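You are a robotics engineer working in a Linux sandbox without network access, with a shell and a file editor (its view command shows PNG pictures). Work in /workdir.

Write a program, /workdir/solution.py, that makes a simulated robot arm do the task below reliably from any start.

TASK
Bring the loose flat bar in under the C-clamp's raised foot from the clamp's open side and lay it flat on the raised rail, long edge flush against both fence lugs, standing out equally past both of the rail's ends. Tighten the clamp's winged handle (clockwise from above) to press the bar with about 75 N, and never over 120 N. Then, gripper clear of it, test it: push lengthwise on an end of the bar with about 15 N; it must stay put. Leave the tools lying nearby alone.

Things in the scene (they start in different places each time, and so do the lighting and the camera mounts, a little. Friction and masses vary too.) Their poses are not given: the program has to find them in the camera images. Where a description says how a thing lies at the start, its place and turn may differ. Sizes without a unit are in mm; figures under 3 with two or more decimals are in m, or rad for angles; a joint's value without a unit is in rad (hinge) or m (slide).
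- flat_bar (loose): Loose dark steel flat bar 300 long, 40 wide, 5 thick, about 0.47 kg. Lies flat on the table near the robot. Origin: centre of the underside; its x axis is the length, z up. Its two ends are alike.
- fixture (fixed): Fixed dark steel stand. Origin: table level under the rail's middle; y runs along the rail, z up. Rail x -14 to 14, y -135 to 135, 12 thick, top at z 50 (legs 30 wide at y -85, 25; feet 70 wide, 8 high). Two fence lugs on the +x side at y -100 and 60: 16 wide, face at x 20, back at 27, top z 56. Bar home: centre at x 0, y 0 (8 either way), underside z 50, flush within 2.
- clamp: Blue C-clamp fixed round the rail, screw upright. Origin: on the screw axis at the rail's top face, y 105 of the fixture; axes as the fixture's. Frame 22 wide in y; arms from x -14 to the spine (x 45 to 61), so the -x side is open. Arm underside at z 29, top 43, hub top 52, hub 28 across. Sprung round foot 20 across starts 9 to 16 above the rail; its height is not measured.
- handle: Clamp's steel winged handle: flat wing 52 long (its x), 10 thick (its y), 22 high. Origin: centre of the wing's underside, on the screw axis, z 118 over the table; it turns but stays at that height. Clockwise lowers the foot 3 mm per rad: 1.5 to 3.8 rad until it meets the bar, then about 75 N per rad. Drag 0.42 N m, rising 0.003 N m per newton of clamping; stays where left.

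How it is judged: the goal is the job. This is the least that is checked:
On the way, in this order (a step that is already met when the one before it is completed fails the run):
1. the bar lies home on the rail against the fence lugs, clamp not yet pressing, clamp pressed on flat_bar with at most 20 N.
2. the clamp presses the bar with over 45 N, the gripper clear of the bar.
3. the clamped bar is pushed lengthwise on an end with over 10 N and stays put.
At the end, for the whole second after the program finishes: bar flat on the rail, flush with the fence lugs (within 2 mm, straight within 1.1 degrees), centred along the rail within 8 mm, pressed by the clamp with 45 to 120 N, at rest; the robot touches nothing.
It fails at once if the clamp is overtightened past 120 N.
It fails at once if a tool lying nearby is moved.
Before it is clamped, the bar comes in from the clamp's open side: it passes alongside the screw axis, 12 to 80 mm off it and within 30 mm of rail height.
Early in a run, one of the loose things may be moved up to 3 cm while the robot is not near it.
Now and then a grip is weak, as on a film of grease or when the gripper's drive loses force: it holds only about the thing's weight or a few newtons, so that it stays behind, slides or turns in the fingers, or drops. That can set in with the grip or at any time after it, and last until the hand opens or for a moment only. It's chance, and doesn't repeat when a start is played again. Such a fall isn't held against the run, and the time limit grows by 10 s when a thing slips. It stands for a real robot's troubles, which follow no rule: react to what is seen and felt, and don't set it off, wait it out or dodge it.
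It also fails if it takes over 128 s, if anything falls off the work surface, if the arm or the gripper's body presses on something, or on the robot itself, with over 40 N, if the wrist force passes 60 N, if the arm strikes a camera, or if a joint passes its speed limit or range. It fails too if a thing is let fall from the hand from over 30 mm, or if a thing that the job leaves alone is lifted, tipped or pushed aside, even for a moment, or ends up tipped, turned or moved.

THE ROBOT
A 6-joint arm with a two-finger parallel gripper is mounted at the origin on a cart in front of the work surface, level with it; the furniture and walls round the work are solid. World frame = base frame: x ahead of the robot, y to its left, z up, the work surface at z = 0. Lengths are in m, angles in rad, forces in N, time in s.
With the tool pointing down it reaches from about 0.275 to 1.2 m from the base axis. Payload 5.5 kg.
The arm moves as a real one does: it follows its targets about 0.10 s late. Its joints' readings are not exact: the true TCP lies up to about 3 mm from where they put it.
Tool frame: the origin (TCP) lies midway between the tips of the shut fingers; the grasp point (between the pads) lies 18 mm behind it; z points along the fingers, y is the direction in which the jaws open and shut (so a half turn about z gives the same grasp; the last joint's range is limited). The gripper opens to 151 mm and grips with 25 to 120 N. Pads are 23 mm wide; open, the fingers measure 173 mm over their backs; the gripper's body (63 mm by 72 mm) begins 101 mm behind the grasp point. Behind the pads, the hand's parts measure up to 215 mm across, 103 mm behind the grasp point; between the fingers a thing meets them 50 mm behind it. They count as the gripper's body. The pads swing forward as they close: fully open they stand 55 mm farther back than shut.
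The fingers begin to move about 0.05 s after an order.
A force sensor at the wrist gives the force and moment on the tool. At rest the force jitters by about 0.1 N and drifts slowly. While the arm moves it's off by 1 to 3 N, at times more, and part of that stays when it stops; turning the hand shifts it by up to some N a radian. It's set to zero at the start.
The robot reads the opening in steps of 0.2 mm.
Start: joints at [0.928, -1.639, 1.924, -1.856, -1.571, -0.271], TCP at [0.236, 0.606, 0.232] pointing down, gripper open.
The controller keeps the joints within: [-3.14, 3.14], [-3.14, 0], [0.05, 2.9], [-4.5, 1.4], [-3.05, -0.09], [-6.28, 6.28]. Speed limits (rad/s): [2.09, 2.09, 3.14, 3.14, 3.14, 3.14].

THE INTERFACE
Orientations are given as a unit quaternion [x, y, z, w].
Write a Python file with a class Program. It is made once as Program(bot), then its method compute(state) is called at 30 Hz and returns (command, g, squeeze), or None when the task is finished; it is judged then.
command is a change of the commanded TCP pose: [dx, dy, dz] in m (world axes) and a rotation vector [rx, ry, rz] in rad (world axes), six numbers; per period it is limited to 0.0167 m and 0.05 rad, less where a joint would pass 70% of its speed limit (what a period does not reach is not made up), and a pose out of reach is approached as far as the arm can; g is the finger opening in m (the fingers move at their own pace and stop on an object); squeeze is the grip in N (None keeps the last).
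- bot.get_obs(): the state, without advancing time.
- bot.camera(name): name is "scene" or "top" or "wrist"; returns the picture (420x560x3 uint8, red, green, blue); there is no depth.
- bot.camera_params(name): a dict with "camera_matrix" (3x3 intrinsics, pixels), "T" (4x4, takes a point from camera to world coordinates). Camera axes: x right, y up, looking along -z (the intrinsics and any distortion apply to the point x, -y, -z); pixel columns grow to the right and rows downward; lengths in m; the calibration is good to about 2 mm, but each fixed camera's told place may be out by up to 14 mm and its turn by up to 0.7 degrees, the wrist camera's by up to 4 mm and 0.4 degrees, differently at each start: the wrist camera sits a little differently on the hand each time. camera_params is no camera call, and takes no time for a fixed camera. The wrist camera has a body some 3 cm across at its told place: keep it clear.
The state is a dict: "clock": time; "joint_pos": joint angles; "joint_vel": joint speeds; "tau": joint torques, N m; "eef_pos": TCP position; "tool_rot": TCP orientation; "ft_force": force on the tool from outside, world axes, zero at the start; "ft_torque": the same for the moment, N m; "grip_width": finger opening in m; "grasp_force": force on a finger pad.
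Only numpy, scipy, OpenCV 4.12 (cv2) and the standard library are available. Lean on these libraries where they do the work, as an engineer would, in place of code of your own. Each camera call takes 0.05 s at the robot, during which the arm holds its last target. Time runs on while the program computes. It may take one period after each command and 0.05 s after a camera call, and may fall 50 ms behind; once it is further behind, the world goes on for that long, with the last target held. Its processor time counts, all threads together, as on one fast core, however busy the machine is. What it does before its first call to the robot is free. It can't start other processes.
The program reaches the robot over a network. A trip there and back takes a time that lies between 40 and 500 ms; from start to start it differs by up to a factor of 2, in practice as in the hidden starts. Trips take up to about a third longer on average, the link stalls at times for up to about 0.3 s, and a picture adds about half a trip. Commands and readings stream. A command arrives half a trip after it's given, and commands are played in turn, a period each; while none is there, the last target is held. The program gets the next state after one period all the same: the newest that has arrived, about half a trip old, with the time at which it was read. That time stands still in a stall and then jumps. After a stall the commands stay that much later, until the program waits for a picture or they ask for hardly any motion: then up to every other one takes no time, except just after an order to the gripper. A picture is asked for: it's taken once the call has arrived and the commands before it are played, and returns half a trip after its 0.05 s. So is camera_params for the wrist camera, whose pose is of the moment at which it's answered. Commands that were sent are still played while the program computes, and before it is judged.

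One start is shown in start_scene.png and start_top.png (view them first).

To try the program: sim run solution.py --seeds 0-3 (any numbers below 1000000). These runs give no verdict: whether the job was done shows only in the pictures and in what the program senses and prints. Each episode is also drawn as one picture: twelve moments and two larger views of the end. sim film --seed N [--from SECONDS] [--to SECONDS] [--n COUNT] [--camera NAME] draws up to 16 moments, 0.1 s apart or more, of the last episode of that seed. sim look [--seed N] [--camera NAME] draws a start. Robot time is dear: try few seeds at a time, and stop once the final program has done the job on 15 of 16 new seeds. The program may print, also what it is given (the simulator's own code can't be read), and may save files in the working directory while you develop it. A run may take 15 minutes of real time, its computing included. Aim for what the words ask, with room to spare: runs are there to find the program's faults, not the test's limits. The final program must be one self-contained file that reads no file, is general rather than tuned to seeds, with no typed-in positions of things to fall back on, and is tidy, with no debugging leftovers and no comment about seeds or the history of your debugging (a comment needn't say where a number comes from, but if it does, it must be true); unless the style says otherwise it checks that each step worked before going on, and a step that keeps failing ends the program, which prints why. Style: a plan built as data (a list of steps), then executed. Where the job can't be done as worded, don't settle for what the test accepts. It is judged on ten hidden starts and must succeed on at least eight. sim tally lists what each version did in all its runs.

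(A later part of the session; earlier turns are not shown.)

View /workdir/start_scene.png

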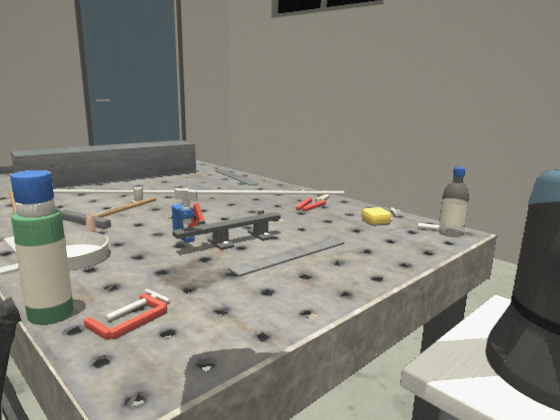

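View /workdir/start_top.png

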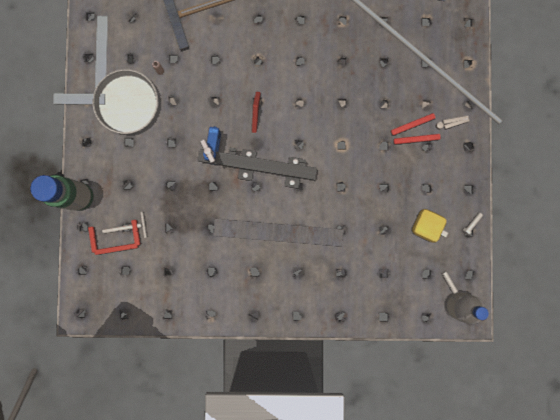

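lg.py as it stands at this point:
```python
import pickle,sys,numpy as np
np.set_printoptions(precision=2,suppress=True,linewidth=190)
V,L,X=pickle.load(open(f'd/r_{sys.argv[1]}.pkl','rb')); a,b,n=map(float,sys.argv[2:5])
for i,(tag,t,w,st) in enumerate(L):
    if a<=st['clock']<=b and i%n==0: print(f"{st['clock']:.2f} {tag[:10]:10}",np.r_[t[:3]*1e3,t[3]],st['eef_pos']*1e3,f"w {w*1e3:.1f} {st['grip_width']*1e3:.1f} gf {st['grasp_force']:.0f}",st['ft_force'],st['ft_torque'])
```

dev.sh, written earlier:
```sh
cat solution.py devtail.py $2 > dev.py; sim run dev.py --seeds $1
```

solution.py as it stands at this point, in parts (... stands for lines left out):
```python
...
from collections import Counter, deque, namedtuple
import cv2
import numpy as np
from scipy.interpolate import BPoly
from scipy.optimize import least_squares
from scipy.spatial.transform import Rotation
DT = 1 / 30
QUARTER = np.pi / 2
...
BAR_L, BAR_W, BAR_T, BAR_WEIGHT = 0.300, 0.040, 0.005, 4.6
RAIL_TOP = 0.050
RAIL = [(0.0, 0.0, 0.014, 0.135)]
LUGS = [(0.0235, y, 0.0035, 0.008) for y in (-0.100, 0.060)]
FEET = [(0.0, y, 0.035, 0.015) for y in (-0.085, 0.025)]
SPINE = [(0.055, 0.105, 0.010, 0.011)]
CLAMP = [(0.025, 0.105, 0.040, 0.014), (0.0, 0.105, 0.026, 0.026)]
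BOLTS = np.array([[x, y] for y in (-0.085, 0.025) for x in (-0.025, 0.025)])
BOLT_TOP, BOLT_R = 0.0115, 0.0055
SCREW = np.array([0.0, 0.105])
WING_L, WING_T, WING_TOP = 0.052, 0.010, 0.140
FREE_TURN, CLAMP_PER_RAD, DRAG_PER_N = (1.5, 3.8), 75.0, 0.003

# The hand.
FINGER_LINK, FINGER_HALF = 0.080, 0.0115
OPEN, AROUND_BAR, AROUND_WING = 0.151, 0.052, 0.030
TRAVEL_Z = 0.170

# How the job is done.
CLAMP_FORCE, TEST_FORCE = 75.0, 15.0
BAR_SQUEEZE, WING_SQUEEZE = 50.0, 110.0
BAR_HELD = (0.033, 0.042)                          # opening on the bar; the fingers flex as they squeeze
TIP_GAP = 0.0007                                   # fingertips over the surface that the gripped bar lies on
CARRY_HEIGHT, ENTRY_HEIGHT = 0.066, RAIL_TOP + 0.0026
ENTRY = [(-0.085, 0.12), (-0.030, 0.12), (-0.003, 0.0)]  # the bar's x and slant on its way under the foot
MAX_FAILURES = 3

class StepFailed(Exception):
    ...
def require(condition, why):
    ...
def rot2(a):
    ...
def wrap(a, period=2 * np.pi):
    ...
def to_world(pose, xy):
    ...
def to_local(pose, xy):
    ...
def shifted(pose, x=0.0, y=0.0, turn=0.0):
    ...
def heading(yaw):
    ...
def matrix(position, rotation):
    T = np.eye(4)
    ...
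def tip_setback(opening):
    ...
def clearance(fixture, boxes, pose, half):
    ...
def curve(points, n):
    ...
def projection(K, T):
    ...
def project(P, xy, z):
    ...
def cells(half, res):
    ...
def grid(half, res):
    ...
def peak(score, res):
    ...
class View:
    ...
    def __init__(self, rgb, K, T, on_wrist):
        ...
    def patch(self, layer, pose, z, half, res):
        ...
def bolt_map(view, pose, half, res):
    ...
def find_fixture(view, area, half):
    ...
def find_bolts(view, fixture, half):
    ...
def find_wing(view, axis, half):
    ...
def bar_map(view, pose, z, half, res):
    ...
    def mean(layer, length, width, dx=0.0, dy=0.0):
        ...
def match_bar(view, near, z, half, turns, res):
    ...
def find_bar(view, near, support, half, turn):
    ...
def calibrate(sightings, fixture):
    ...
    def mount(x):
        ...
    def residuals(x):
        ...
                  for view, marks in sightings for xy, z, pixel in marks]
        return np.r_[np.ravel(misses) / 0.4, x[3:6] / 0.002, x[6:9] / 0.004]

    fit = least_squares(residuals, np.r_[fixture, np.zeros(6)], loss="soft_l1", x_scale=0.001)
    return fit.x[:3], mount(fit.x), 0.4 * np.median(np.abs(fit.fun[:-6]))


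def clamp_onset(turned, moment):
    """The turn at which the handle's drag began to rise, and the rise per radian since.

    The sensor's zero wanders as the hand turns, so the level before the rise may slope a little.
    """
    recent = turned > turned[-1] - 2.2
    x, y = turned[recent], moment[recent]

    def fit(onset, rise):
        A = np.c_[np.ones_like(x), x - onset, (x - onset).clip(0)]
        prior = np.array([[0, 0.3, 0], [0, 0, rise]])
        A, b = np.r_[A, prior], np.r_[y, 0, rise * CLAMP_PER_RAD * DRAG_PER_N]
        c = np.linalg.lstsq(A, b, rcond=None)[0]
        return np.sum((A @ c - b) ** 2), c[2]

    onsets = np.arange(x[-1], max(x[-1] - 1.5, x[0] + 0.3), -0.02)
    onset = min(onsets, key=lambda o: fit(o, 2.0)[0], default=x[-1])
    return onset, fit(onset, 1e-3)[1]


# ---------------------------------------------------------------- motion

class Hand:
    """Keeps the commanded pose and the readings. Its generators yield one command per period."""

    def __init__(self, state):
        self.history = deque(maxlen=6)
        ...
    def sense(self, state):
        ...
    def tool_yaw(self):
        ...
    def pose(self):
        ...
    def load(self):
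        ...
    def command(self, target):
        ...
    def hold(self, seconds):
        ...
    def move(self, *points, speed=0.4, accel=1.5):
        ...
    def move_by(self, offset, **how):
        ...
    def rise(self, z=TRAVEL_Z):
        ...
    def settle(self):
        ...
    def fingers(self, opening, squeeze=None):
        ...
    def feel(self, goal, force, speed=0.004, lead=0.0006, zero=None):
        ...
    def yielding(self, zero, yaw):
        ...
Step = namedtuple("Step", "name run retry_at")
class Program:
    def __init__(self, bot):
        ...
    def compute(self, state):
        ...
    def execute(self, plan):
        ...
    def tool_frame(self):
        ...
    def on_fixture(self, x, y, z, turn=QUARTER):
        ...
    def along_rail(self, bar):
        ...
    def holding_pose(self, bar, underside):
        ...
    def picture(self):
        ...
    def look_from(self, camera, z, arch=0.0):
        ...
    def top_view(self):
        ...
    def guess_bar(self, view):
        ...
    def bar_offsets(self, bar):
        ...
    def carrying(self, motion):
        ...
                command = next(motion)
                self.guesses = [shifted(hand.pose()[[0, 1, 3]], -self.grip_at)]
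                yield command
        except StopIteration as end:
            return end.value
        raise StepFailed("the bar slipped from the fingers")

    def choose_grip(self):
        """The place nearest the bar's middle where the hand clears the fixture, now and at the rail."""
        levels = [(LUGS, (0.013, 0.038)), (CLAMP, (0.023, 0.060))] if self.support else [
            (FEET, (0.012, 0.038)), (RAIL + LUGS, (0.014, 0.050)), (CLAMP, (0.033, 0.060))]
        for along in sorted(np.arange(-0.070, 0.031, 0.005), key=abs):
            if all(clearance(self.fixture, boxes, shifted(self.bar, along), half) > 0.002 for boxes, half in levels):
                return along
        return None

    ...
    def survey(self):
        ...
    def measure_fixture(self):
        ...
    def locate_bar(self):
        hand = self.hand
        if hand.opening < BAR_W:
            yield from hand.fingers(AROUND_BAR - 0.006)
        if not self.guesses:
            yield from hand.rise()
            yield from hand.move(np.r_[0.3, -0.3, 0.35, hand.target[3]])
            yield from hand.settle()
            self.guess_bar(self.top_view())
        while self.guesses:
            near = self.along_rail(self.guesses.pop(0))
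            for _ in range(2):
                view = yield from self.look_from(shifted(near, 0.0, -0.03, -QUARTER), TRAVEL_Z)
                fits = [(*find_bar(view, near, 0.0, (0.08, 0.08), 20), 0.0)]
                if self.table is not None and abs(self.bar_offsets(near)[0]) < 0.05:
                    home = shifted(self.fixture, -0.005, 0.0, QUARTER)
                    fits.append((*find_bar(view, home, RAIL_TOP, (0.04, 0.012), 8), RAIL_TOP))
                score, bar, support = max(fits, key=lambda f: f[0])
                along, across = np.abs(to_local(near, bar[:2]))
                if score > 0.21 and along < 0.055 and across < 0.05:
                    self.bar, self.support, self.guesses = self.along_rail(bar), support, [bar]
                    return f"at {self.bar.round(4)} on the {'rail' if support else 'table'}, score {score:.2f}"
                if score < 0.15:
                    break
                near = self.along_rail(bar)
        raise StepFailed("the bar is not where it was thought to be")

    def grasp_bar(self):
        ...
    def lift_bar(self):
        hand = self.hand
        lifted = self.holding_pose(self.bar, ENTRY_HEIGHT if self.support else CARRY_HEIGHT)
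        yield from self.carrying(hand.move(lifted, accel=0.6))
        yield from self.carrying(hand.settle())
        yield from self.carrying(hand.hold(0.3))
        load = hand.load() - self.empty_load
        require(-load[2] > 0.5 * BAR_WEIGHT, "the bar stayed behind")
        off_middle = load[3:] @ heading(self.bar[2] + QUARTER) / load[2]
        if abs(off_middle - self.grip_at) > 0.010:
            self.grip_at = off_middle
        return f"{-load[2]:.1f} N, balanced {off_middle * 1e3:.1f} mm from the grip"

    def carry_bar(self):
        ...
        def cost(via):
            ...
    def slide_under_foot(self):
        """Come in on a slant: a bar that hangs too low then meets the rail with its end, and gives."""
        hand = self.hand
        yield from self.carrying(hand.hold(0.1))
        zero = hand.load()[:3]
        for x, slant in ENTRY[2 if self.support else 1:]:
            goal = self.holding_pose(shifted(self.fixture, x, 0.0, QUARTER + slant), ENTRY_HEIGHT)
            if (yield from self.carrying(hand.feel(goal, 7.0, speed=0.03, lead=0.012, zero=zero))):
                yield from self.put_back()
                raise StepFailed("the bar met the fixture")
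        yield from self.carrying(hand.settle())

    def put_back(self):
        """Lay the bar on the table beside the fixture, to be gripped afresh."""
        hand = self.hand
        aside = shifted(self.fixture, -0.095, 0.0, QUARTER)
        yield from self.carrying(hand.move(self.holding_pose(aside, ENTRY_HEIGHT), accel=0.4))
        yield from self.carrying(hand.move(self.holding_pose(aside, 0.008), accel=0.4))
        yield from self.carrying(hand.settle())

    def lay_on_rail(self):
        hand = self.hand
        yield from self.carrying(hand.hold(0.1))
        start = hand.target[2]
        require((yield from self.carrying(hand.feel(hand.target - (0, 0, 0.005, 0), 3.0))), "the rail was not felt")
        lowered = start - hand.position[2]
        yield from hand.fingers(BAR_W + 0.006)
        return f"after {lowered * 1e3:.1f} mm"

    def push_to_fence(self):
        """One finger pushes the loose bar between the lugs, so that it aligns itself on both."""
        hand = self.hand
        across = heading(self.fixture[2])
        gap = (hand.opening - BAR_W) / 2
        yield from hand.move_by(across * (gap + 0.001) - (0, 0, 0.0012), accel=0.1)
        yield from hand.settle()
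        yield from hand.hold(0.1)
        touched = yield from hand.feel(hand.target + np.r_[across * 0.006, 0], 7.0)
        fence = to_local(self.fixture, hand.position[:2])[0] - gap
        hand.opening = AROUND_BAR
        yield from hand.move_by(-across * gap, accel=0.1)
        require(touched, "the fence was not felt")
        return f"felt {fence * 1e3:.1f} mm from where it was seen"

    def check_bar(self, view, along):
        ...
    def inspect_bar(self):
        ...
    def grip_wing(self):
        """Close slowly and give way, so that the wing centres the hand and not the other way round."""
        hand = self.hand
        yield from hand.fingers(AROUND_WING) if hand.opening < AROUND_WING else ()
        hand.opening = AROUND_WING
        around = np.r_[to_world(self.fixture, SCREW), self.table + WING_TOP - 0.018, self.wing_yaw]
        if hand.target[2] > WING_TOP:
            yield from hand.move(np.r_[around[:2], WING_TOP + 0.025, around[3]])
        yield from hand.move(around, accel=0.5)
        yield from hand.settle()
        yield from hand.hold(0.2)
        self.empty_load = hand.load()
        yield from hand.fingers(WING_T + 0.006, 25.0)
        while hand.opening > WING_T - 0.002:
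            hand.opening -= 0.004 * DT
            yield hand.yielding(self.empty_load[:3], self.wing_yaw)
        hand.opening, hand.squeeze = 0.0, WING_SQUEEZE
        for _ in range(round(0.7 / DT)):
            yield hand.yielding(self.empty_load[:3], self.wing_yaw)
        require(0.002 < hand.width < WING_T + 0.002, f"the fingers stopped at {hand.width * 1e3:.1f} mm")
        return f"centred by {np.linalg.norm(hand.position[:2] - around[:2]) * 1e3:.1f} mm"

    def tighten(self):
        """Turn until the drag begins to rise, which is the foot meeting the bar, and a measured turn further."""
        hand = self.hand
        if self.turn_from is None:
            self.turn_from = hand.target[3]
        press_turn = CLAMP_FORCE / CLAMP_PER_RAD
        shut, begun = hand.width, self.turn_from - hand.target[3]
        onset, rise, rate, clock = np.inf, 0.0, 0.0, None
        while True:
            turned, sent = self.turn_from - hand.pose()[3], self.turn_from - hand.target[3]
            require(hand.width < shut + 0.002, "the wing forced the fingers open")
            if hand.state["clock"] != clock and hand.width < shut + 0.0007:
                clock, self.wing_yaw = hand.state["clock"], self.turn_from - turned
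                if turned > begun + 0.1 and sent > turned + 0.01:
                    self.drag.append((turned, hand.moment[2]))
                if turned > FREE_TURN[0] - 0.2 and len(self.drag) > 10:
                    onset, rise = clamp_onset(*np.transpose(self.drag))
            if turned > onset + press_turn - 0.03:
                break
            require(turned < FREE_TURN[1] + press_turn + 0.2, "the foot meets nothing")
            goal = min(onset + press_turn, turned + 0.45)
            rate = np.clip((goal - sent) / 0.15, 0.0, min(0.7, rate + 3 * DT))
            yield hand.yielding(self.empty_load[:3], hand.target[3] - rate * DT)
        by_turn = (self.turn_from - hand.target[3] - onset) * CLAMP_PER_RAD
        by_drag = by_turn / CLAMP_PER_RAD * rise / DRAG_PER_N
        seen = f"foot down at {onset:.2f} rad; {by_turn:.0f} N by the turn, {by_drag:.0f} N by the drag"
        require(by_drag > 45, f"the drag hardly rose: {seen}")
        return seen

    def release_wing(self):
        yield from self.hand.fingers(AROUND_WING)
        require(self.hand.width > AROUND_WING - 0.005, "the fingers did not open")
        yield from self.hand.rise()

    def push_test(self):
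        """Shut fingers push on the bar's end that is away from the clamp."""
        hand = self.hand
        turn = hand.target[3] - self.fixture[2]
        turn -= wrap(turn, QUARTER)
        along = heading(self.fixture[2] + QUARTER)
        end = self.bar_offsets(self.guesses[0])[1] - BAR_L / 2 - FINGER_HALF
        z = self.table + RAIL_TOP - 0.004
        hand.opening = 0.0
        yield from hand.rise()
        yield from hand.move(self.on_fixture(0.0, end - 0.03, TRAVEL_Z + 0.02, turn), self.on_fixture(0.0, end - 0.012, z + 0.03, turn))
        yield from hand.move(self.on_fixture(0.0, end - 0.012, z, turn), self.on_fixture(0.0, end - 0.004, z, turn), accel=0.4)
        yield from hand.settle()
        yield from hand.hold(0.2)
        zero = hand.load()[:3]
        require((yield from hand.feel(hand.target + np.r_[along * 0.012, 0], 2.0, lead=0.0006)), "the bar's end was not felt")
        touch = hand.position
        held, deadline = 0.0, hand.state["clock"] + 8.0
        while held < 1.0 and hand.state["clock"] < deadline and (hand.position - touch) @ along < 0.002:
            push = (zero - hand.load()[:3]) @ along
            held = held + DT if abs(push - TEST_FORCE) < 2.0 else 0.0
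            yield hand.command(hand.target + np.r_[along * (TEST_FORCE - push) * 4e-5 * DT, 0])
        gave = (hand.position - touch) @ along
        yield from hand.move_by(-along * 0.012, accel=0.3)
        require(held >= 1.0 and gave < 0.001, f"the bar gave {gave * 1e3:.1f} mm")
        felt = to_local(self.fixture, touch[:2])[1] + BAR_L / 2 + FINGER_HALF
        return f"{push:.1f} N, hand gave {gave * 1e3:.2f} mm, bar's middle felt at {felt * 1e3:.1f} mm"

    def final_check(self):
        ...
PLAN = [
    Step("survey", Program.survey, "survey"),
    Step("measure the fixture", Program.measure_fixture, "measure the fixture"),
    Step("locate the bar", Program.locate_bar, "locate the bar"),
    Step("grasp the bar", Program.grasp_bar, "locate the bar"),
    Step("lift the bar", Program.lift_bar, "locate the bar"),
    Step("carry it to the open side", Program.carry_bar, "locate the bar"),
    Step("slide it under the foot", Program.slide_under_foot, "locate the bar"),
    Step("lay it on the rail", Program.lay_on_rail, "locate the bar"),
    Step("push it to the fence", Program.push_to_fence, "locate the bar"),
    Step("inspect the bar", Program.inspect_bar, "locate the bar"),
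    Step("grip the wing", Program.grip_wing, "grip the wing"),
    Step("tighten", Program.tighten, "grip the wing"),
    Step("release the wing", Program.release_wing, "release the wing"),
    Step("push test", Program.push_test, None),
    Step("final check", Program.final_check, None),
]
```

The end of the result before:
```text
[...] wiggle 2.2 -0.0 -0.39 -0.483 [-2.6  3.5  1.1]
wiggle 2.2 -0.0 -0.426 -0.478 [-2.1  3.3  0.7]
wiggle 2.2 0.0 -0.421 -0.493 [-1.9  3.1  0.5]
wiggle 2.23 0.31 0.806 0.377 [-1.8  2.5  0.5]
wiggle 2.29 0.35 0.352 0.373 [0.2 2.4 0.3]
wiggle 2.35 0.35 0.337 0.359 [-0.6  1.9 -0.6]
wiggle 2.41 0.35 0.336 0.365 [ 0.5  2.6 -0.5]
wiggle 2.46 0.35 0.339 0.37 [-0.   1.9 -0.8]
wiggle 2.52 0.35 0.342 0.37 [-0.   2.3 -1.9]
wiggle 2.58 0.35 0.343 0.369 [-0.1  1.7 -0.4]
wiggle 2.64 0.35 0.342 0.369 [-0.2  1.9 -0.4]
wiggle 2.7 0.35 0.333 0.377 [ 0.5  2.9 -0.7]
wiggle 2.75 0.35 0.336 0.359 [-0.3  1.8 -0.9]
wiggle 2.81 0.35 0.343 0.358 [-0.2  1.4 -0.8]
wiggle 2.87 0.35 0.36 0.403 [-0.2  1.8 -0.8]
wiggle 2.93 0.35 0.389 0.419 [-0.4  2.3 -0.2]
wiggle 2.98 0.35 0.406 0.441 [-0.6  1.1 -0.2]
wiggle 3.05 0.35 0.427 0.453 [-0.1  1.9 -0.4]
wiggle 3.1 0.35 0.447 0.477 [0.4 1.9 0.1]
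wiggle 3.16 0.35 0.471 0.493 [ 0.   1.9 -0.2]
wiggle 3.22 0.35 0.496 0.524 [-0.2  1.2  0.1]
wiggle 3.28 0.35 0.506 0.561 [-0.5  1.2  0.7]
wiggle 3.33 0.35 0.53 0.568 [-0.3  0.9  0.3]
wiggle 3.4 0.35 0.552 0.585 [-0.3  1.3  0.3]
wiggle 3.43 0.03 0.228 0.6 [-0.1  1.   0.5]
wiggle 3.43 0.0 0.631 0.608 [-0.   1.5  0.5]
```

```bash
cd /workdir; python3 lg.py 1 47 62 8 | cut -c1-150; python3 lg.py 1 24 34 5 | cut -c1-150
```

```text
47.01 push test  [703.97  90.44 170.65  -1.16] [706.1  100.47 136.52] w 0.0 30.1 gf 0 [ 0.46 -4.95 -1.78] [-0.17 -0.01 -0.04]
47.27 push test  [687.64  23.97 172.96  -1.31] [706.86 100.24 168.5 ] w 0.0 29.5 gf 0 [ 1.08 -4.01  1.37] [-0.1  -0.06 -0.03]
47.54 push test  [663.58 -73.97 166.1   -1.55] [699.14  70.47 171.71] w 0.0 0.0 gf 0 [ 1.78 -3.34 -1.56] [ 0.06 -0.08 -0.05]
47.81 push test  [ 642.81 -158.6   128.61   -1.76] [679.26 -11.64 172.2 ] w 0.0 -0.0 gf 0 [ 1.8  -5.09  0.56] [-0.1  -0.03 -0.05]
48.08 push test  [ 639.31 -172.99   78.05   -1.82] [ 655.3  -110.32  156.74] w 0.0 0.0 gf 0 [-0.8  -5.01  0.71] [-0.32  0.06 -0.06]
48.34 push test  [ 639.42 -172.55   69.38   -1.82] [ 640.28 -170.15  105.34] w 0.0 -0.0 gf 0 [ 0.36 -6.88 -1.21] [-0.52  0.12 -0.05]
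48.62 push test  [ 639.91 -170.59   52.51   -1.82] [ 639.1  -172.5    74.83] w 0.0 0.0 gf 0 [-0.52 -6.1   0.27] [-0.19  0.03 -0.06]
48.88 push test  [ 641.34 -164.88   45.4    -1.82] [ 639.59 -172.23   63.32] w 0.0 0.0 gf 0 [-0.81 -5.63 -0.09] [-0.2   0.04 -0.04]
49.14 push test  [ 641.34 -164.88   45.4    -1.82] [ 640.37 -168.22   47.73] w 0.0 0.0 gf 0 [-1.46 -4.61 -0.04] [-0.22  0.05 -0.05]
49.41 push test  [ 641.34 -164.88   45.4    -1.82] [ 641.31 -164.87   45.38] w 0.0 0.0 gf 0 [-0.66 -5.45  0.21] [-0.19  0.04 -0.05]
49.67 push test  [ 641.48 -164.31   45.4    -1.82] [ 641.33 -164.88   45.39] w 0.0 0.0 gf 0 [-0.36 -5.33  0.01] [-0.2   0.04 -0.06]
49.94 push test  [ 641.54 -164.06   45.4    -1.82] [ 641.41 -164.63   45.41] w 0.0 0.0 gf 0 [-0.63 -5.21  0.03] [-0.2   0.05 -0.04]
50.21 push test  [ 641.63 -163.7    45.4    -1.82] [ 641.49 -164.27   45.41] w 0.0 -0.0 gf 0 [-0.61 -5.31  0.26] [-0.21  0.04 -0.05]
50.48 push test  [ 641.77 -163.17   45.4    -1.82] [ 641.62 -163.74   45.4 ] w 0.0 0.0 gf 0 [-0.56 -5.26  0.03] [-0.19  0.03 -0.06]
50.73 push test  [ 641.87 -162.77   45.4    -1.82] [ 641.71 -163.34   45.4 ] w 0.0 0.0 gf 0 [-0.68 -5.2   0.3 ] [-0.17  0.04 -0.05]
51.01 push test  [ 641.94 -162.49   45.4    -1.82] [ 641.79 -163.06   45.4 ] w 0.0 0.0 gf 0 [-0.58 -5.29  0.21] [-0.19  0.03 -0.05]
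51.27 push test  [ 642.05 -162.02   45.4    -1.82] [ 641.9  -162.59   45.39] w 0.0 -0.0 gf 0 [-0.67 -5.35  0.18] [-0.18  0.04 -0.04]
51.55 push test  [ 642.15 -161.63   45.4    -1.82] [ 642.  -162.2   45.4] w 0.0 0.0 gf 0 [-0.66 -5.15 -0.02] [-0.18  0.05 -0.05]
51.82 push test  [ 642.25 -161.25   45.4    -1.82] [ 642.1  -161.82   45.4 ] w 0.0 -0.0 gf 0 [-0.57 -5.55 -0.02] [-0.21  0.04 -0.04]
52.08 push test  [ 642.36 -160.82   45.4    -1.82] [ 642.2  -161.38   45.39] w 0.0 0.0 gf 0 [-0.75 -5.31 -0.03] [-0.19  0.02 -0.05]
52.33 push test  [ 642.45 -160.45   45.4    -1.82] [ 642.3  -161.02   45.4 ] w 0.0 -0.0 gf 0 [-0.85 -5.52 -0.28] [-0.19  0.05 -0.06]
52.61 push test  [ 642.56 -160.     45.4    -1.82] [ 642.41 -160.57   45.4 ] w 0.0 0.0 gf 0 [-0.62 -5.52 -0.14] [-0.2   0.06 -0.03]
52.88 push test  [ 642.66 -159.6    45.4    -1.82] [ 642.52 -160.17   45.4 ] w 0.0 0.0 gf 0 [-0.6  -5.24 -0.13] [-0.17  0.04 -0.06]
53.13 push test  [ 642.76 -159.2    45.4    -1.82] [ 642.62 -159.77   45.41] w 0.0 0.0 gf 0 [-0.57 -5.49  0.  ] [-0.19  0.03 -0.04]
53.41 push test  [ 642.67 -159.55   45.4    -1.82] [ 642.68 -159.54   45.42] w 0.0 -0.0 gf 1 [-1.32 -7.69 -0.27] [-1.15  0.33 -0.05]
53.67 push test  [ 642.7  -159.43   45.4    -1.82] [ 642.68 -159.55   45.44] w 0.0 -0.0 gf 2 [-1.62 -8.99 -0.56] [-1.68  0.5  -0.06]
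53.95 push test  [ 642.73 -159.3    45.4    -1.82] [ 642.65 -159.65   45.42] w 0.0 -0.0 gf 1 [-1.03 -7.36 -0.28] [-0.98  0.27 -0.07]
54.20 push test  [ 642.77 -159.17   45.4    -1.82] [ 642.68 -159.55   45.43] w 0.0 -0.0 gf 1 [-1.24 -7.71 -0.27] [-1.09  0.31 -0.06]
54.48 push test  [ 642.8  -159.04   45.4    -1.82] [ 642.7  -159.52   45.43] w 0.0 -0.0 gf 2 [-1.6  -8.76 -0.49] [-1.45  0.4  -0.08]
54.73 push test  [ 642.83 -158.92   45.4    -1.82] [ 642.7  -159.48   45.43] w 0.0 -0.0 gf 2 [-1.97 -9.31 -0.62] [-1.8   0.52 -0.05]
55.01 push test  [ 642.86 -158.82   45.4    -1.82] [ 642.71 -159.45   45.45] w 0.0 -0.0 gf 3 [ -2.2  -10.43  -0.74] [-2.16  0.63 -0.08]
55.27 push test  [ 642.88 -158.72   45.4    -1.82] [ 642.73 -159.42   45.45] w 0.0 -0.0 gf 3 [ -2.39 -11.16  -0.84] [-2.46  0.72 -0.05]
55.55 push test  [ 642.9  -158.63   45.4    -1.82] [ 642.74 -159.39   45.47] w 0.0 -0.0 gf 3 [ -2.54 -11.94  -0.89] [-2.77  0.81 -0.06]
55.81 push test  [ 642.92 -158.54   45.4    -1.82] [ 642.73 -159.38   45.46] w 0.0 -0.0 gf 4 [ -2.84 -12.59  -1.22] [-3.03  0.89 -0.05]
56.08 push test  [ 642.94 -158.47   45.4    -1.82] [ 642.74 -159.34   45.46] w 0.0 -0.0 gf 4 [ -3.05 -13.21  -1.14] [-3.26  0.97 -0.06]
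56.34 push test  [ 642.96 -158.4    45.4    -1.82] [ 642.76 -159.32   45.47] w 0.0 -0.0 gf 4 [ -3.27 -13.63  -1.32] [-3.52  1.03 -0.06]
56.60 push test  [ 642.98 -158.34   45.4    -1.82] [ 642.76 -159.31   45.48] w 0.0 -0.0 gf 5 [ -3.34 -14.24  -1.55] [-3.71  1.09 -0.05]
56.88 push test  [ 642.99 -158.28   45.4    -1.82] [ 642.76 -159.29   45.48] w 0.0 -0.0 gf 5 [ -3.55 -14.8   -1.43] [-3.89  1.14 -0.07]
57.13 push test  [ 643.   -158.23   45.4    -1.82] [ 642.77 -159.27   45.49] w 0.0 -0.0 gf 5 [ -3.72 -15.13  -1.5 ] [-4.07  1.21 -0.06]
57.41 push test  [ 643.02 -158.18   45.4    -1.82] [ 642.78 -159.26   45.49] w 0.0 -0.0 gf 5 [ -3.81 -15.54  -1.59] [-4.21  1.23 -0.05]
57.68 push test  [ 643.03 -158.14   45.4    -1.82] [ 642.77 -159.25   45.49] w 0.0 -0.0 gf 6 [ -3.89 -15.99  -1.74] [-4.36  1.27 -0.08]
57.95 push test  [ 643.04 -158.1    45.4    -1.82] [ 642.78 -159.23   45.49] w 0.0 -0.0 gf 6 [ -3.88 -16.36  -1.53] [-4.5   1.33 -0.06]
58.19 push test  [ 643.05 -158.06   45.4    -1.82] [ 642.78 -159.23   45.49] w 0.0 -0.0 gf 6 [ -4.04 -16.49  -1.73] [-4.6   1.36 -0.05]
58.48 push test  [ 643.05 -158.03   45.4    -1.82] [ 642.79 -159.22   45.49] w 0.0 -0.0 gf 6 [ -4.09 -16.96  -1.74] [-4.72  1.4  -0.05]
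58.74 push test  [ 643.06 -158.     45.4    -1.82] [ 642.79 -159.21   45.5 ] w 0.0 -0.0 gf 6 [ -4.22 -17.02  -1.68] [-4.82  1.41 -0.06]
59.00 push test  [ 643.07 -157.97   45.4    -1.82] [ 642.8 -159.2   45.5] w 0.0 -0.0 gf 6 [ -4.27 -17.29  -1.94] [-4.9   1.43 -0.05]
59.27 push test  [ 643.08 -157.94   45.4    -1.82] [ 642.8  -159.19   45.5 ] w 0.0 -0.0 gf 6 [ -4.37 -17.51  -1.77] [-4.97  1.46 -0.07]
59.55 push test  [ 643.08 -157.92   45.4    -1.82] [ 642.8  -159.19   45.51] w 0.0 -0.0 gf 6 [ -4.51 -17.72  -2.01] [-5.06  1.5  -0.06]
59.81 push test  [ 643.09 -157.9    45.4    -1.82] [ 642.79 -159.17   45.49] w 0.0 -0.0 gf 7 [ -4.43 -18.    -1.96] [-5.15  1.52 -0.07]
60.08 push test  [ 643.09 -157.88   45.4    -1.82] [ 642.8  -159.17   45.5 ] w 0.0 -0.0 gf 7 [ -4.32 -18.02  -2.06] [-5.21  1.54 -0.05]
60.33 push test  [ 643.1  -157.86   45.4    -1.82] [ 642.8  -159.18   45.51] w 0.0 -0.0 gf 7 [ -4.54 -17.99  -1.96] [-5.26  1.54 -0.05]
60.60 push test  [ 643.1  -157.84   45.4    -1.82] [ 642.8  -159.17   45.5 ] w 0.0 -0.0 gf 7 [ -4.57 -18.27  -2.05] [-5.31  1.55 -0.07]
60.88 push test  [ 643.07 -157.98   45.4    -1.82] [ 642.82 -159.16   45.51] w 0.0 -0.0 gf 7 [ -4.61 -18.54  -1.95] [-5.38  1.58 -0.06]
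61.14 push test  [ 641.21 -165.37   45.4    -1.82] [ 642.81 -159.15   45.51] w 0.0 -0.0 gf 7 [ -4.61 -18.51  -1.88] [-5.43  1.6  -0.05]
61.41 final chec [ 640.19 -169.47   48.32   -1.82] [ 642.1 -161.8   45.4] w 0.0 -0.0 gf 0 [-1.33 -5.01  0.66] [-0.15  0.04 -0.05]
61.67 final chec [ 640.19 -169.47   98.61   -1.82] [ 640.31 -168.98   45.46] w 0.0 -0.0 gf 0 [-0.54 -5.41 -0.51] [-0.25  0.06 -0.04]
61.94 final chec [ 640.19 -169.47  153.65   -1.82] [ 640.33 -169.54   71.36] w 0.0 -0.0 gf 0 [ 0.12 -5.29  0.5 ] [-0.28 -0.09 -0.06]
24.04 carry it t [599.37  17.42  50.75   1.45] [599.03  17.52  62.36] w 30.0 36.5 gf 52 [-1.13  0.57 -4.67] [-0.02  0.01  0.01]
24.22 carry it t [599.37  17.42  50.75   1.45] [598.96  17.54  56.  ] w 30.0 36.5 gf 52 [-0.28  0.38 -4.25] [-0.03  0.04  0.  ]
24.38 carry it t [599.37  17.42  50.75   1.45] [598.78  17.58  50.89] w 30.0 36.5 gf 52 [-0.9  -0.03 -5.47] [-0.02  0.04  0.01]
24.55 slide it u [599.37  17.42  50.75   1.45] [598.88  17.55  50.31] w 30.0 36.5 gf 52 [-0.57 -0.02 -4.8 ] [-0.01  0.05 -0.  ]
24.73 slide it u [604.22  16.21  50.75   1.45] [598.9   17.55  50.32] w 30.0 36.5 gf 52 [-0.97  0.21 -4.71] [-0.03  0.04 -0.  ]
24.88 slide it u [609.07  14.99  50.75   1.45] [598.96  17.55  50.32] w 30.0 36.5 gf 52 [-1.3   0.45 -4.43] [ 0.03  0.18 -0.01]
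25.05 slide it u [613.92  13.78  50.75   1.45] [602.56  16.68  50.33] w 30.0 36.5 gf 52 [-0.63  0.09 -5.11] [-0.03  0.05  0.  ]
25.21 slide it u [618.77  12.56  50.75   1.45] [607.15  15.49  50.33] w 30.0 36.5 gf 52 [-0.43 -0.23 -4.46] [-0.03  0.04 -0.01]
25.38 slide it u [623.62  11.35  50.75   1.45] [612.24  14.21  50.32] w 30.0 36.5 gf 52 [-1.37  0.27 -5.12] [ 0.    0.04 -0.  ]
25.55 slide it u [628.47  10.14  50.75   1.45] [617.1   13.    50.33] w 30.0 36.5 gf 52 [-0.56 -0.2  -5.2 ] [-0.02  0.03  0.01]
25.72 slide it u [633.32   8.92  50.75   1.45] [621.95  11.78  50.32] w 30.0 36.5 gf 52 [-1.51  0.52 -4.91] [-0.02  0.04  0.01]
25.89 slide it u [638.17   7.71  50.75   1.45] [627.04  10.51  50.31] w 30.0 36.5 gf 52 [-0.94  0.51 -4.94] [-0.02  0.04  0.01]
26.05 slide it u [643.02   6.49  50.75   1.45] [631.65   9.35  50.32] w 30.0 36.5 gf 52 [-1.16 -0.19 -4.69] [-0.01  0.04 -0.01]
26.22 slide it u [647.87   5.28  50.75   1.45] [636.5    8.14  50.32] w 30.0 36.5 gf 52 [-1.21  0.42 -5.38] [-0.02  0.05 -0.01]
26.38 slide it u [652.72   4.06  50.75   1.45] [641.35   6.93  50.31] w 30.0 36.5 gf 52 [-0.9  -0.86 -5.02] [-0.02  0.05  0.01]
26.56 slide it u [652.72   4.06  50.75   1.45] [646.44   5.65  50.3 ] w 30.0 36.5 gf 52 [-0.69  0.38 -4.99] [-0.02  0.02  0.01]
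26.73 slide it u [654.66   3.58  50.75   1.44] [651.18   4.45  50.32] w 30.0 36.5 gf 52 [-0.44 -0.28 -4.86] [-0.07 -0.11  0.01]
26.89 slide it u [659.51   2.36  50.75   1.41] [652.25   4.18  50.3 ] w 30.0 36.5 gf 52 [-0.74  0.19 -4.93] [-0.03  0.04 -0.  ]
26.92 slide it u [664.36   1.15  50.75   1.39] [652.25   4.2   50.29] w 30.0 36.5 gf 52 [-0.75  0.05 -4.98] [-0.01  0.04 -0.02]
27.23 slide it u [669.21  -0.07  50.75   1.37] [656.06   3.23  50.33] w 30.0 36.5 gf 52 [-0.66  0.28 -4.88] [-0.02 -0.01  0.01]
27.38 slide it u [671.8   -0.72  50.75   1.36] [657.52   2.89  50.27] w 30.0 36.5 gf 52 [-1.12  0.25 -5.46] [-0.01  0.09  0.02]
27.55 slide it u [676.32  -1.85  50.75   1.34] [662.21   1.71  50.31] w 30.0 36.5 gf 52 [-0.5   0.63 -5.41] [-0.    0.03  0.  ]
27.72 slide it u [678.91  -2.5   50.75   1.33] [667.05   0.49  50.29] w 30.0 36.5 gf 52 [-0.77  0.6  -5.27] [-0.02  0.02  0.01]
27.88 slide it u [678.91  -2.5   50.75   1.33] [670.29  -0.33  50.3 ] w 30.0 36.5 gf 52 [-0.96 -0.23 -4.82] [-0.02  0.05 -0.01]
28.05 slide it u [678.91  -2.5   50.75   1.33] [674.19  -1.29  50.3 ] w 30.0 36.5 gf 52 [-0.55  0.2  -4.17] [-0.01  0.04 -0.  ]
28.21 slide it u [678.91  -2.5   50.75   1.33] [678.04  -2.29  50.33] w 30.0 36.5 gf 52 [-0.25  0.53 -4.89] [-0.05 -0.1  -0.  ]
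28.38 lay it on  [678.91  -2.5   50.75   1.33] [678.45  -2.36  50.29] w 30.0 36.5 gf 52 [-0.5   0.14 -4.96] [-0.01  0.02 -0.01]
28.42 lay it on  [678.91  -2.5   50.15   1.33] [678.45  -2.36  50.29] w 30.0 36.5 gf 52 [-0.7   0.33 -4.78] [-0.02  0.02  0.01]
28.72 lay it on  [678.91  -2.5   50.13   1.33] [678.43  -2.36  50.28] w 30.0 36.5 gf 52 [-0.47  0.17 -4.86] [-0.01  0.04 -0.01]
28.88 lay it on  [678.91  -2.5   50.13   1.33] [678.45  -2.37  50.28] w 30.0 36.5 gf 52 [-0.53  0.01 -4.83] [-0.03  0.03 -0.  ]
29.05 lay it on  [678.91  -2.5   49.64   1.33] [678.44  -2.37  49.79] w 30.0 36.5 gf 52 [-0.59  0.3  -4.91] [-0.01  0.02  0.02]
29.23 lay it on  [678.91  -2.5   49.52   1.33] [678.44  -2.37  49.66] w 30.0 36.5 gf 52 [-0.67 -0.18 -4.97] [-0.01  0.02  0.01]
29.38 lay it on  [678.91  -2.5   49.16   1.33] [678.45  -2.37  49.31] w 30.0 36.5 gf 52 [-0.41 -0.06 -4.95] [-0.04  0.02  0.  ]
29.55 lay it on  [678.91  -2.5   48.93   1.33] [678.44  -2.37  49.07] w 30.0 36.5 gf 52 [-0.43  0.17 -5.05] [-0.03  0.03 -0.01]
29.70 lay it on  [678.91  -2.5   48.73   1.33] [678.46  -2.37  48.88] w 30.0 36.5 gf 52 [-0.24  0.1  -5.24] [-0.02  0.01 -0.  ]
29.89 lay it on  [678.91  -2.5   49.2    1.33] [678.66  -2.42  48.73] w 46.0 36.5 gf 52 [-0.94  0.36 -1.39] [0.03 0.23 0.  ]
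30.05 lay it on  [678.91  -2.5   49.2    1.33] [678.78  -2.45  48.7 ] w 46.0 36.5 gf 52 [-1.31  0.63  0.62] [ 0.06  0.34 -0.01]
30.15 lay it on  [678.91  -2.5   49.2    1.33] [678.8   -2.46  48.79] w 46.0 36.5 gf 52 [-0.51 -0.06 -3.84] [-0.03 -0.03 -0.  ]
30.38 push it to [679.08  -2.54  49.15   1.33] [678.91  -2.49  49.2 ] w 46.0 46.0 gf 0 [-0.38  0.19 -0.19] [ 0.    0.04 -0.  ]
30.56 push it to [680.49  -2.89  48.71   1.33] [678.91  -2.49  49.2 ] w 46.0 46.0 gf 0 [-0.53  0.16  0.07] [-0.    0.03  0.  ]
30.72 push it to [682.18  -3.32  48.19   1.33] [678.91  -2.49  49.2 ] w 46.0 46.0 gf 0 [-0.47  0.34  0.06] [-0.    0.04  0.01]
30.89 push it to [682.79  -3.47  48.     1.33] [679.25  -2.58  49.12] w 46.0 46.0 gf 0 [-0.67  0.21  0.19] [-0.    0.05  0.02]
31.05 push it to [682.79  -3.47  48.     1.33] [680.6   -2.91  48.7 ] w 46.0 46.0 gf 0 [-0.45  0.29 -0.1 ] [-0.    0.03  0.01]
31.22 push it to [682.79  -3.47  48.     1.33] [682.11  -3.29  48.15] w 46.0 46.0 gf 1 [-1.12  0.4   1.03] [ 0.08  0.44 -0.01]
31.39 push it to [682.79  -3.47  48.     1.33] [682.69  -3.44  47.98] w 46.0 46.0 gf 1 [-1.43  0.37  1.01] [ 0.08  0.43 -0.01]
31.55 push it to [683.38  -3.62  48.     1.33] [682.71  -3.44  47.98] w 46.0 46.0 gf 1 [-1.26  0.3   1.01] [ 0.1   0.44 -0.01]
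31.71 push it to [683.39  -3.62  48.     1.33] [682.71  -3.44  47.98] w 46.0 46.0 gf 1 [-1.51  0.4   0.84] [ 0.08  0.46 -0.  ]
31.88 push it to [683.84  -3.73  48.     1.33] [683.17  -3.55  47.98] w 46.0 46.0 gf 1 [-1.27  0.48  0.8 ] [ 0.07  0.42 -0.01]
32.03 push it to [683.98  -3.77  48.     1.33] [683.3   -3.58  47.98] w 46.0 46.0 gf 1 [-1.26  0.38  1.02] [ 0.1   0.45 -0.  ]
32.22 push it to [684.31  -3.85  48.     1.33] [683.64  -3.67  47.99] w 46.0 46.0 gf 1 [-1.19  0.34  0.91] [ 0.07  0.45 -0.02]
32.38 push it to [684.55  -3.91  48.     1.33] [683.88  -3.73  47.99] w 46.0 46.0 gf 1 [-1.44  0.38  1.03] [ 0.09  0.46 -0.01]
32.56 push it to [684.8   -3.97  48.     1.33] [684.13  -3.78  47.98] w 46.0 46.0 gf 1 [-1.96  0.52  1.46] [ 0.08  0.69 -0.01]
32.73 push it to [684.95  -4.01  48.     1.33] [684.28  -3.84  47.94] w 46.0 46.0 gf 2 [-3.9   0.72  3.48] [ 0.24  1.52 -0.01]
32.88 push it to [685.02  -4.03  48.     1.33] [684.35  -3.84  47.91] w 46.0 46.0 gf 3 [-5.35  0.9   4.41] [ 0.36  2.15 -0.01]
33.05 push it to [685.09  -4.04  48.     1.33] [684.41  -3.87  47.87] w 46.0 46.0 gf 3 [-7.04  1.36  6.15] [0.49 2.77 0.  ]
33.23 push it to [685.11  -4.05  48.     1.33] [684.44  -3.87  47.85] w 46.0 46.0 gf 4 [-7.44  1.42  6.36] [ 0.53  3.   -0.  ]
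33.38 push it to [684.57  -3.91  48.     1.33] [684.48  -3.88  47.85] w 46.0 46.0 gf 4 [-8.22  1.55  6.86] [ 0.58  3.27 -0.01]
33.55 push it to [683.61  -3.67  48.     1.33] [684.48  -3.88  47.85] w 52.0 46.0 gf 4 [-8.35  1.54  7.21] [ 0.58  3.36 -0.02]
33.73 push it to [682.05  -3.28  48.     1.33] [684.35  -3.85  47.86] w 52.0 46.6 gf 0 [-0.99  0.15  0.12] [-0.04  0.1   0.  ]
33.88 inspect th [681.66  -3.18  50.86   1.33] [683.93  -3.75  48.01] w 52.0 52.0 gf 0 [-0.18 -0.25  0.28] [-0.    0.02 -0.02]
```

```bash
cd /workdir; python3 - <<'E'
s=open('solution.py').read()
def rep(a,b):
    global s
    assert s.count(a)==1,(a,s.count(a)); s=s.replace(a,b)
def between(a,b,new):
    global s
    i=s.index(a); j=s.index(b,i); s=s[:i]+new+s[j:]
rep("FREE_TURN, CLAMP_PER_RAD, DRAG_PER_N = (1.5, 3.8), 75.0, 0.003\n",
"""FREE_TURN, CLAMP_PER_RAD = (1.5, 3.8), 75.0
DRAG_PER_N = 0.0039  # N m: the screw's 0.003, plus friction that was measured by turning the handle to and fro
""")
rep("BAR_SQUEEZE, WING_SQUEEZE = 50.0, 110.0","BAR_SQUEEZE, WING_SQUEEZE = 50.0, 75.0")
between("def clamp_onset","# ---------------------------------------------------------------- motion",'''def clamp_onset(turned, moment):
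    """The turn at which the handle's drag began to rise, and the rise per radian since.

    The sensor's zero wanders as the hand turns, so the level before the rise may slope a little.
    While no rise shows, the onset is the latest turn.
    """
    recent = turned > turned[-1] - 2.2
    x, y = turned[recent], moment[recent]
    nominal = CLAMP_PER_RAD * DRAG_PER_N
    fits = []
    for onset in np.arange(x.max(), min(max(x[-1] - 1.5, x[0] + 0.3), x.max() - 0.01), -0.02):
        A = np.r_[np.c_[np.ones_like(x), x - onset, (x - onset).clip(0)], [[0, 0.3, 0], [0, 0, 0.2]]]
        b = np.r_[y, 0, 0.2 * nominal]
        c = np.linalg.lstsq(A, b, rcond=None)[0]
        if c[2] > 0.6 * nominal:
            fits.append((np.sum((A @ c - b) ** 2), onset, c[2]))
    return min(fits)[1:]


''')
between("    def tighten(self):","    def release_wing",'''    def tighten(self):
        """Turn until the drag begins to rise, which is the foot meeting the bar, and a measured turn further.

        The force is taken as the mean of what the turn and the drag say.
        """
        hand = self.hand
        if self.turn_from is None:
            self.turn_from = hand.target[3]
        shut, begun = hand.width, self.turn_from - hand.target[3]
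        onset, rise, rate, clock = np.inf, CLAMP_PER_RAD * DRAG_PER_N, 0.0, None
        while True:
            turned, sent = self.turn_from - hand.pose()[3], self.turn_from - hand.target[3]
            require(hand.width < shut + 0.003, "the grip on the wing gave way")
            if hand.state["clock"] != clock and hand.width < shut + 0.001:
                clock, self.wing_yaw = hand.state["clock"], self.turn_from - turned
                if turned > begun + 0.06 and sent > turned + 0.01:
                    self.drag.append((turned, hand.moment[2]))
                if turned > FREE_TURN[0] - 0.2 and len(self.drag) > 10:
                    onset, rise = clamp_onset(*np.transpose(self.drag))
            enough = onset + CLAMP_FORCE / np.mean([CLAMP_PER_RAD, rise / DRAG_PER_N])
            if turned > enough - 0.02:
                break
            require(turned < FREE_TURN[1] + 1.1, "the drag does not rise: the foot meets nothing")
            rate = np.clip((min(enough, turned + 0.45) - sent) / 0.15, 0.0, min(0.7, rate + 3 * DT))
            yield hand.yielding(self.empty_load[:3], hand.target[3] - rate * DT)
        return (f"foot down at {onset:.2f} rad; {(sent - onset) * CLAMP_PER_RAD:.0f} N by the turn, "
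                f"{(sent - onset) * rise / DRAG_PER_N:.0f} N by the drag")

''')
between("        yield from hand.fingers(WING_T + 0.006, 25.0)","        require(0.002 < hand.width",'''        yield from hand.fingers(WING_T + 0.006, WING_SQUEEZE)
        for opening in np.r_[np.arange(hand.opening, 0.0, -0.008 * DT), np.zeros(15)]:
            hand.opening = opening
            yield hand.yielding(self.empty_load[:3], self.wing_yaw)
''')
rep("""        yield from hand.fingers(AROUND_WING) if hand.opening < AROUND_WING else ()
""","""        if hand.opening < AROUND_WING:
            yield from hand.fingers(AROUND_WING)
""")
rep("""        require(-load[2] > 0.5 * BAR_WEIGHT, "the bar stayed behind")
        off_middle = load[3:] @ heading(self.bar[2] + QUARTER) / load[2]
        if abs(off_middle - self.grip_at) > 0.010:""","""        off_middle = -load[3:] @ heading(self.bar[2] + QUARTER) / BAR_WEIGHT
        if abs(off_middle - self.grip_at) > 0.012 and not self.support:""")
rep("""            if (yield from self.carrying(hand.feel(goal, 7.0, speed=0.03, lead=0.012, zero=zero))):
                yield from self.put_back()
                raise StepFailed("the bar met the fixture")
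""","""            met = yield from self.carrying(hand.feel(goal, 7.0, speed=0.03, lead=0.012, zero=zero))
            require(not met, "the bar met the fixture")
""")
between("    def put_back(self):","    def push_to_fence",'''    def lay_on_rail(self):
        hand = self.hand
        yield from self.carrying(hand.hold(0.1))
        start = hand.position[2]
        felt = yield from self.carrying(hand.feel(hand.target - (0, 0, 0.0045, 0), 3.0, lead=0.0008))
        require(felt or hand.load()[2] - self.empty_load[2] > -BAR_WEIGHT / 2, "the rail does not bear the bar")
        lowered = start - hand.position[2]
        yield from hand.fingers(LOOSE_ON_BAR)
        return f"after {lowered * 1e3:.1f} mm"

''')
rep("OPEN, AROUND_BAR, AROUND_WING = 0.151, 0.052, 0.030","OPEN, AROUND_BAR, LOOSE_ON_BAR, AROUND_WING = 0.151, 0.052, 0.046, 0.030")
rep("    def choose_grip(self):",'''    def let_go(self):
        """Open the hand; a bar that is still held in the air is first lowered to the table, beside the fixture."""
        hand = self.hand
        if hand.opening > BAR_W:
            return
        if hand.width > BAR_HELD[0] and hand.target[2] - self.grip_z > self.support + 0.001:
            x = to_local(self.fixture, hand.target[:2])[0]
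            yield from hand.move_by(heading(self.fixture[2]) * min(-0.1 - x, 0.0), accel=0.4)
            yield from hand.move_by((0, 0, self.grip_z + 0.008 - hand.target[2]), accel=0.4)
            yield from hand.settle()
            self.guesses = [hand.target[[0, 1, 3]]]
        yield from hand.fingers(LOOSE_ON_BAR)

    def choose_grip(self):''')
rep("""        if hand.opening < BAR_W:
            yield from hand.fingers(AROUND_BAR - 0.006)
""","        yield from self.let_go()\n")
rep("hand.feel(hand.target + np.r_[across * 0.006, 0], 7.0)","hand.feel(hand.target + np.r_[across * 0.008, 0], 6.0, lead=0.0013)")
rep("""        require((yield from hand.feel(hand.target + np.r_[along * 0.012, 0], 2.0, lead=0.0006)), "the bar's end was not felt")
        touch = hand.position
""","""        felt = yield from hand.feel(hand.target + np.r_[along * 0.012, 0], 2.0, lead=0.0012)
        require(felt, "the bar's end was not felt")
        touch = hand.position
        yield from hand.move_by(along * 0.001)
        yield from hand.hold(0.5)
""")
rep("* 4e-5 * DT","* 1e-4 * DT")
rep("abs(push - TEST_FORCE) < 2.0","abs(push - TEST_FORCE) < 1.5")
rep("""        felt = to_local(self.fixture, touch[:2])[1] + BAR_L / 2 + FINGER_HALF
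""","""        middle = to_local(self.fixture, touch[:2])[1] + BAR_L / 2 + FINGER_HALF
""")
rep("felt at {felt * 1e3:.1f} mm\"\n\n    def final","felt at {middle * 1e3:.1f} mm\"\n\n    def final")
open('solution.py','w').write(s)
E
bash dev.sh 2-3; bash dev.sh 11-12
```

```text
seed 2: ran (81.0 s, 0.73 s of it while the program computed)
  peaks (forces smoothed over 0.04 s; joint_speed as a share of its limit): {'wrist_N': 28.14, 'joint_speed': 0.47}
  printed:
    d/r_3.pkl
       0.2 s  survey: fixture near [ 0.535 -0.124 -0.209], bar near [0.553 0.122 1.257]
       9.8 s  measure the fixture: at [ 0.5196 -0.1292 -0.2072], from [5, 4, 4] marks within 0.17 pixels
      12.3 s  locate the bar: at [0.5546 0.1237 1.2523] on the table, score 0.43
      21.5 s  grasp the bar: 0 mm from its middle, table at -0.4 mm
      23.1 s  lift the bar: 8.1 N, balanced 155.4 mm from the grip
      25.9 s  carry it to the open side: done
      28.9 s  slide it under the foot FAILED: the bar met the fixture
      35.0 s  locate the bar: at [0.4537 0.0424 1.4716] on the table, score 0.50
      42.8 s  grasp the bar: 0 mm from its middle, table at -0.8 mm
      44.4 s  lift the bar: 5.6 N, balanced -5.1 mm from the grip
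      46.7 s  carry it to the open side: done
      50.6 s  slide it under the foot: done
      52.5 s  lay it on the rail: after 1.9 mm
      55.3 s  push it to the fence: felt 0.2 mm from where it was seen
      57.3 s  inspect the bar: -0.3 mm across, 1.1 mm along, -0.2 deg, score 0.41; wing score 0.52
      62.4 s  grip the wing: centred by 0.1 mm
      66.8 s  tighten: foot down at 1.59 rad; 69 N by the turn, 84 N by the drag
      67.8 s  release the wing: done
      76.3 s  push test: 14.7 N, hand gave 0.39 mm, bar's middle felt at 1.4 mm
      79.5 s  final check: -0.1 mm across, 0.7 mm along, -0.2 deg, score 0.48
seed 3: ran (61.79 s, 0.53 s of it while the program computed)
  peaks (forces smoothed over 0.04 s; joint_speed as a share of its limit): {'wrist_N': 23.96, 'joint_speed': 0.49}
  printed:
    d/r_4.pkl
       0.2 s  survey: fixture near [ 0.536 -0.023  0.052], bar near [ 0.444 -0.031  1.571]
       9.5 s  measure the fixture: at [ 0.5336 -0.0135  0.0346], from [3, 2, 4] marks within 0.24 pixels
      12.0 s  locate the bar: at [ 0.4635 -0.0332  1.5621] on the table, score 0.45
      21.1 s  grasp the bar: 0 mm from its middle, table at -0.7 mm
      22.8 s  lift the bar: 5.2 N, balanced -6.3 mm from the grip
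      24.2 s  carry it to the open side: done
      28.0 s  slide it under the foot: done
      29.9 s  lay it on the rail: after 1.9 mm
      32.6 s  push it to the fence: felt 0.2 mm from where it was seen
      34.7 s  inspect the bar: -0.4 mm across, -0.4 mm along, 0.5 deg, score 0.37; wing score 0.56
      40.7 s  grip the wing: centred by 1.0 mm
      47.0 s  tighten: foot down at 3.08 rad; 69 N by the turn, 83 N by the drag
      48.0 s  release the wing: done
      57.2 s  push test: 14.7 N, hand gave 0.40 mm, bar's middle felt at 1.9 mm
      60.4 s  final check: 0.2 mm across, 0.6 mm along, 0.0 deg, score 0.38
seed 2 drawn, picture: /workdir/pics/film_12_2.png
seed 3 drawn, picture: /workdir/pics/film_12_3.png
2 run
seed 11: ran (61.88 s, 0.64 s of it while the program computed)
  peaks (forces smoothed over 0.04 s; joint_speed as a share of its limit): {'wrist_N': 27.25, 'joint_speed': 0.46}
  printed:
    d/r_5.pkl
       0.2 s  survey: fixture near [ 0.529  0.071 -0.236], bar near [0.406 0.056 1.335]
       9.5 s  measure the fixture: at [ 0.5432  0.0698 -0.2357], from [5, 4, 4] marks within 0.08 pixels
      12.1 s  locate the bar: at [0.4131 0.08   1.3395] on the table, score 0.52
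      22.1 s  grasp the bar: 0 mm from its middle, table at -0.8 mm
      23.8 s  lift the bar: 5.1 N, balanced -7.6 mm from the grip
      25.4 s  carry it to the open side: done
      29.6 s  slide it under the foot: done
      31.7 s  lay it on the rail: after 1.8 mm
      34.4 s  push it to the fence: felt -0.2 mm from where it was seen
      36.5 s  inspect the bar: 0.1 mm across, 1.3 mm along, 0.0 deg, score 0.43; wing score 0.68
      42.1 s  grip the wing: centred by 0.6 mm
      47.2 s  tighten: foot down at 2.24 rad; 69 N by the turn, 82 N by the drag
      48.3 s  release the wing: done
      57.1 s  push test: 15.0 N, hand gave 0.42 mm, bar's middle felt at 2.3 mm
      60.3 s  final check: 0.1 mm across, 1.0 mm along, -0.2 deg, score 0.45
seed 12: ran (61.31 s, 0.62 s of it while the program computed)
  peaks (forces smoothed over 0.04 s; joint_speed as a share of its limit): {'wrist_N': 19.53, 'joint_speed': 0.58}
  printed:
    d/r_6.pkl
       0.2 s  survey: fixture near [ 0.504  0.191 -0.157], bar near [ 0.526 -0.07   1.073]
       8.8 s  measure the fixture: at [ 0.4996  0.1755 -0.1629], from [5, 3, 2] marks within 0.11 pixels
      11.1 s  locate the bar: at [ 0.5101 -0.0748  1.0908] on the table, score 0.46
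      20.4 s  grasp the bar: 0 mm from its middle, table at -0.6 mm
      22.0 s  lift the bar: 5.9 N, balanced -3.6 mm from the grip
      24.7 s  carry it to the open side: done
      28.6 s  slide it under the foot: done
      30.7 s  lay it on the rail: after 2.0 mm
      33.2 s  push it to the fence: felt -0.3 mm from where it was seen
      35.3 s  inspect the bar: -0.4 mm across, -0.3 mm along, 0.0 deg, score 0.37; wing score 0.53
      41.2 s  grip the wing: centred by 0.8 mm
      47.0 s  tighten: foot down at 2.69 rad; 66 N by the turn, 83 N by the drag
      48.0 s  release the wing: done
      57.3 s  push test: 14.8 N, hand gave 0.55 mm, bar's middle felt at 2.2 mm
      59.8 s  final check: -0.0 mm across, -1.2 mm along, 0.0 deg, score 0.42
seed 11 drawn, picture: /workdir/pics/film_14_11.png
seed 12 drawn, picture: /workdir/pics/film_14_12.png
2 run
```

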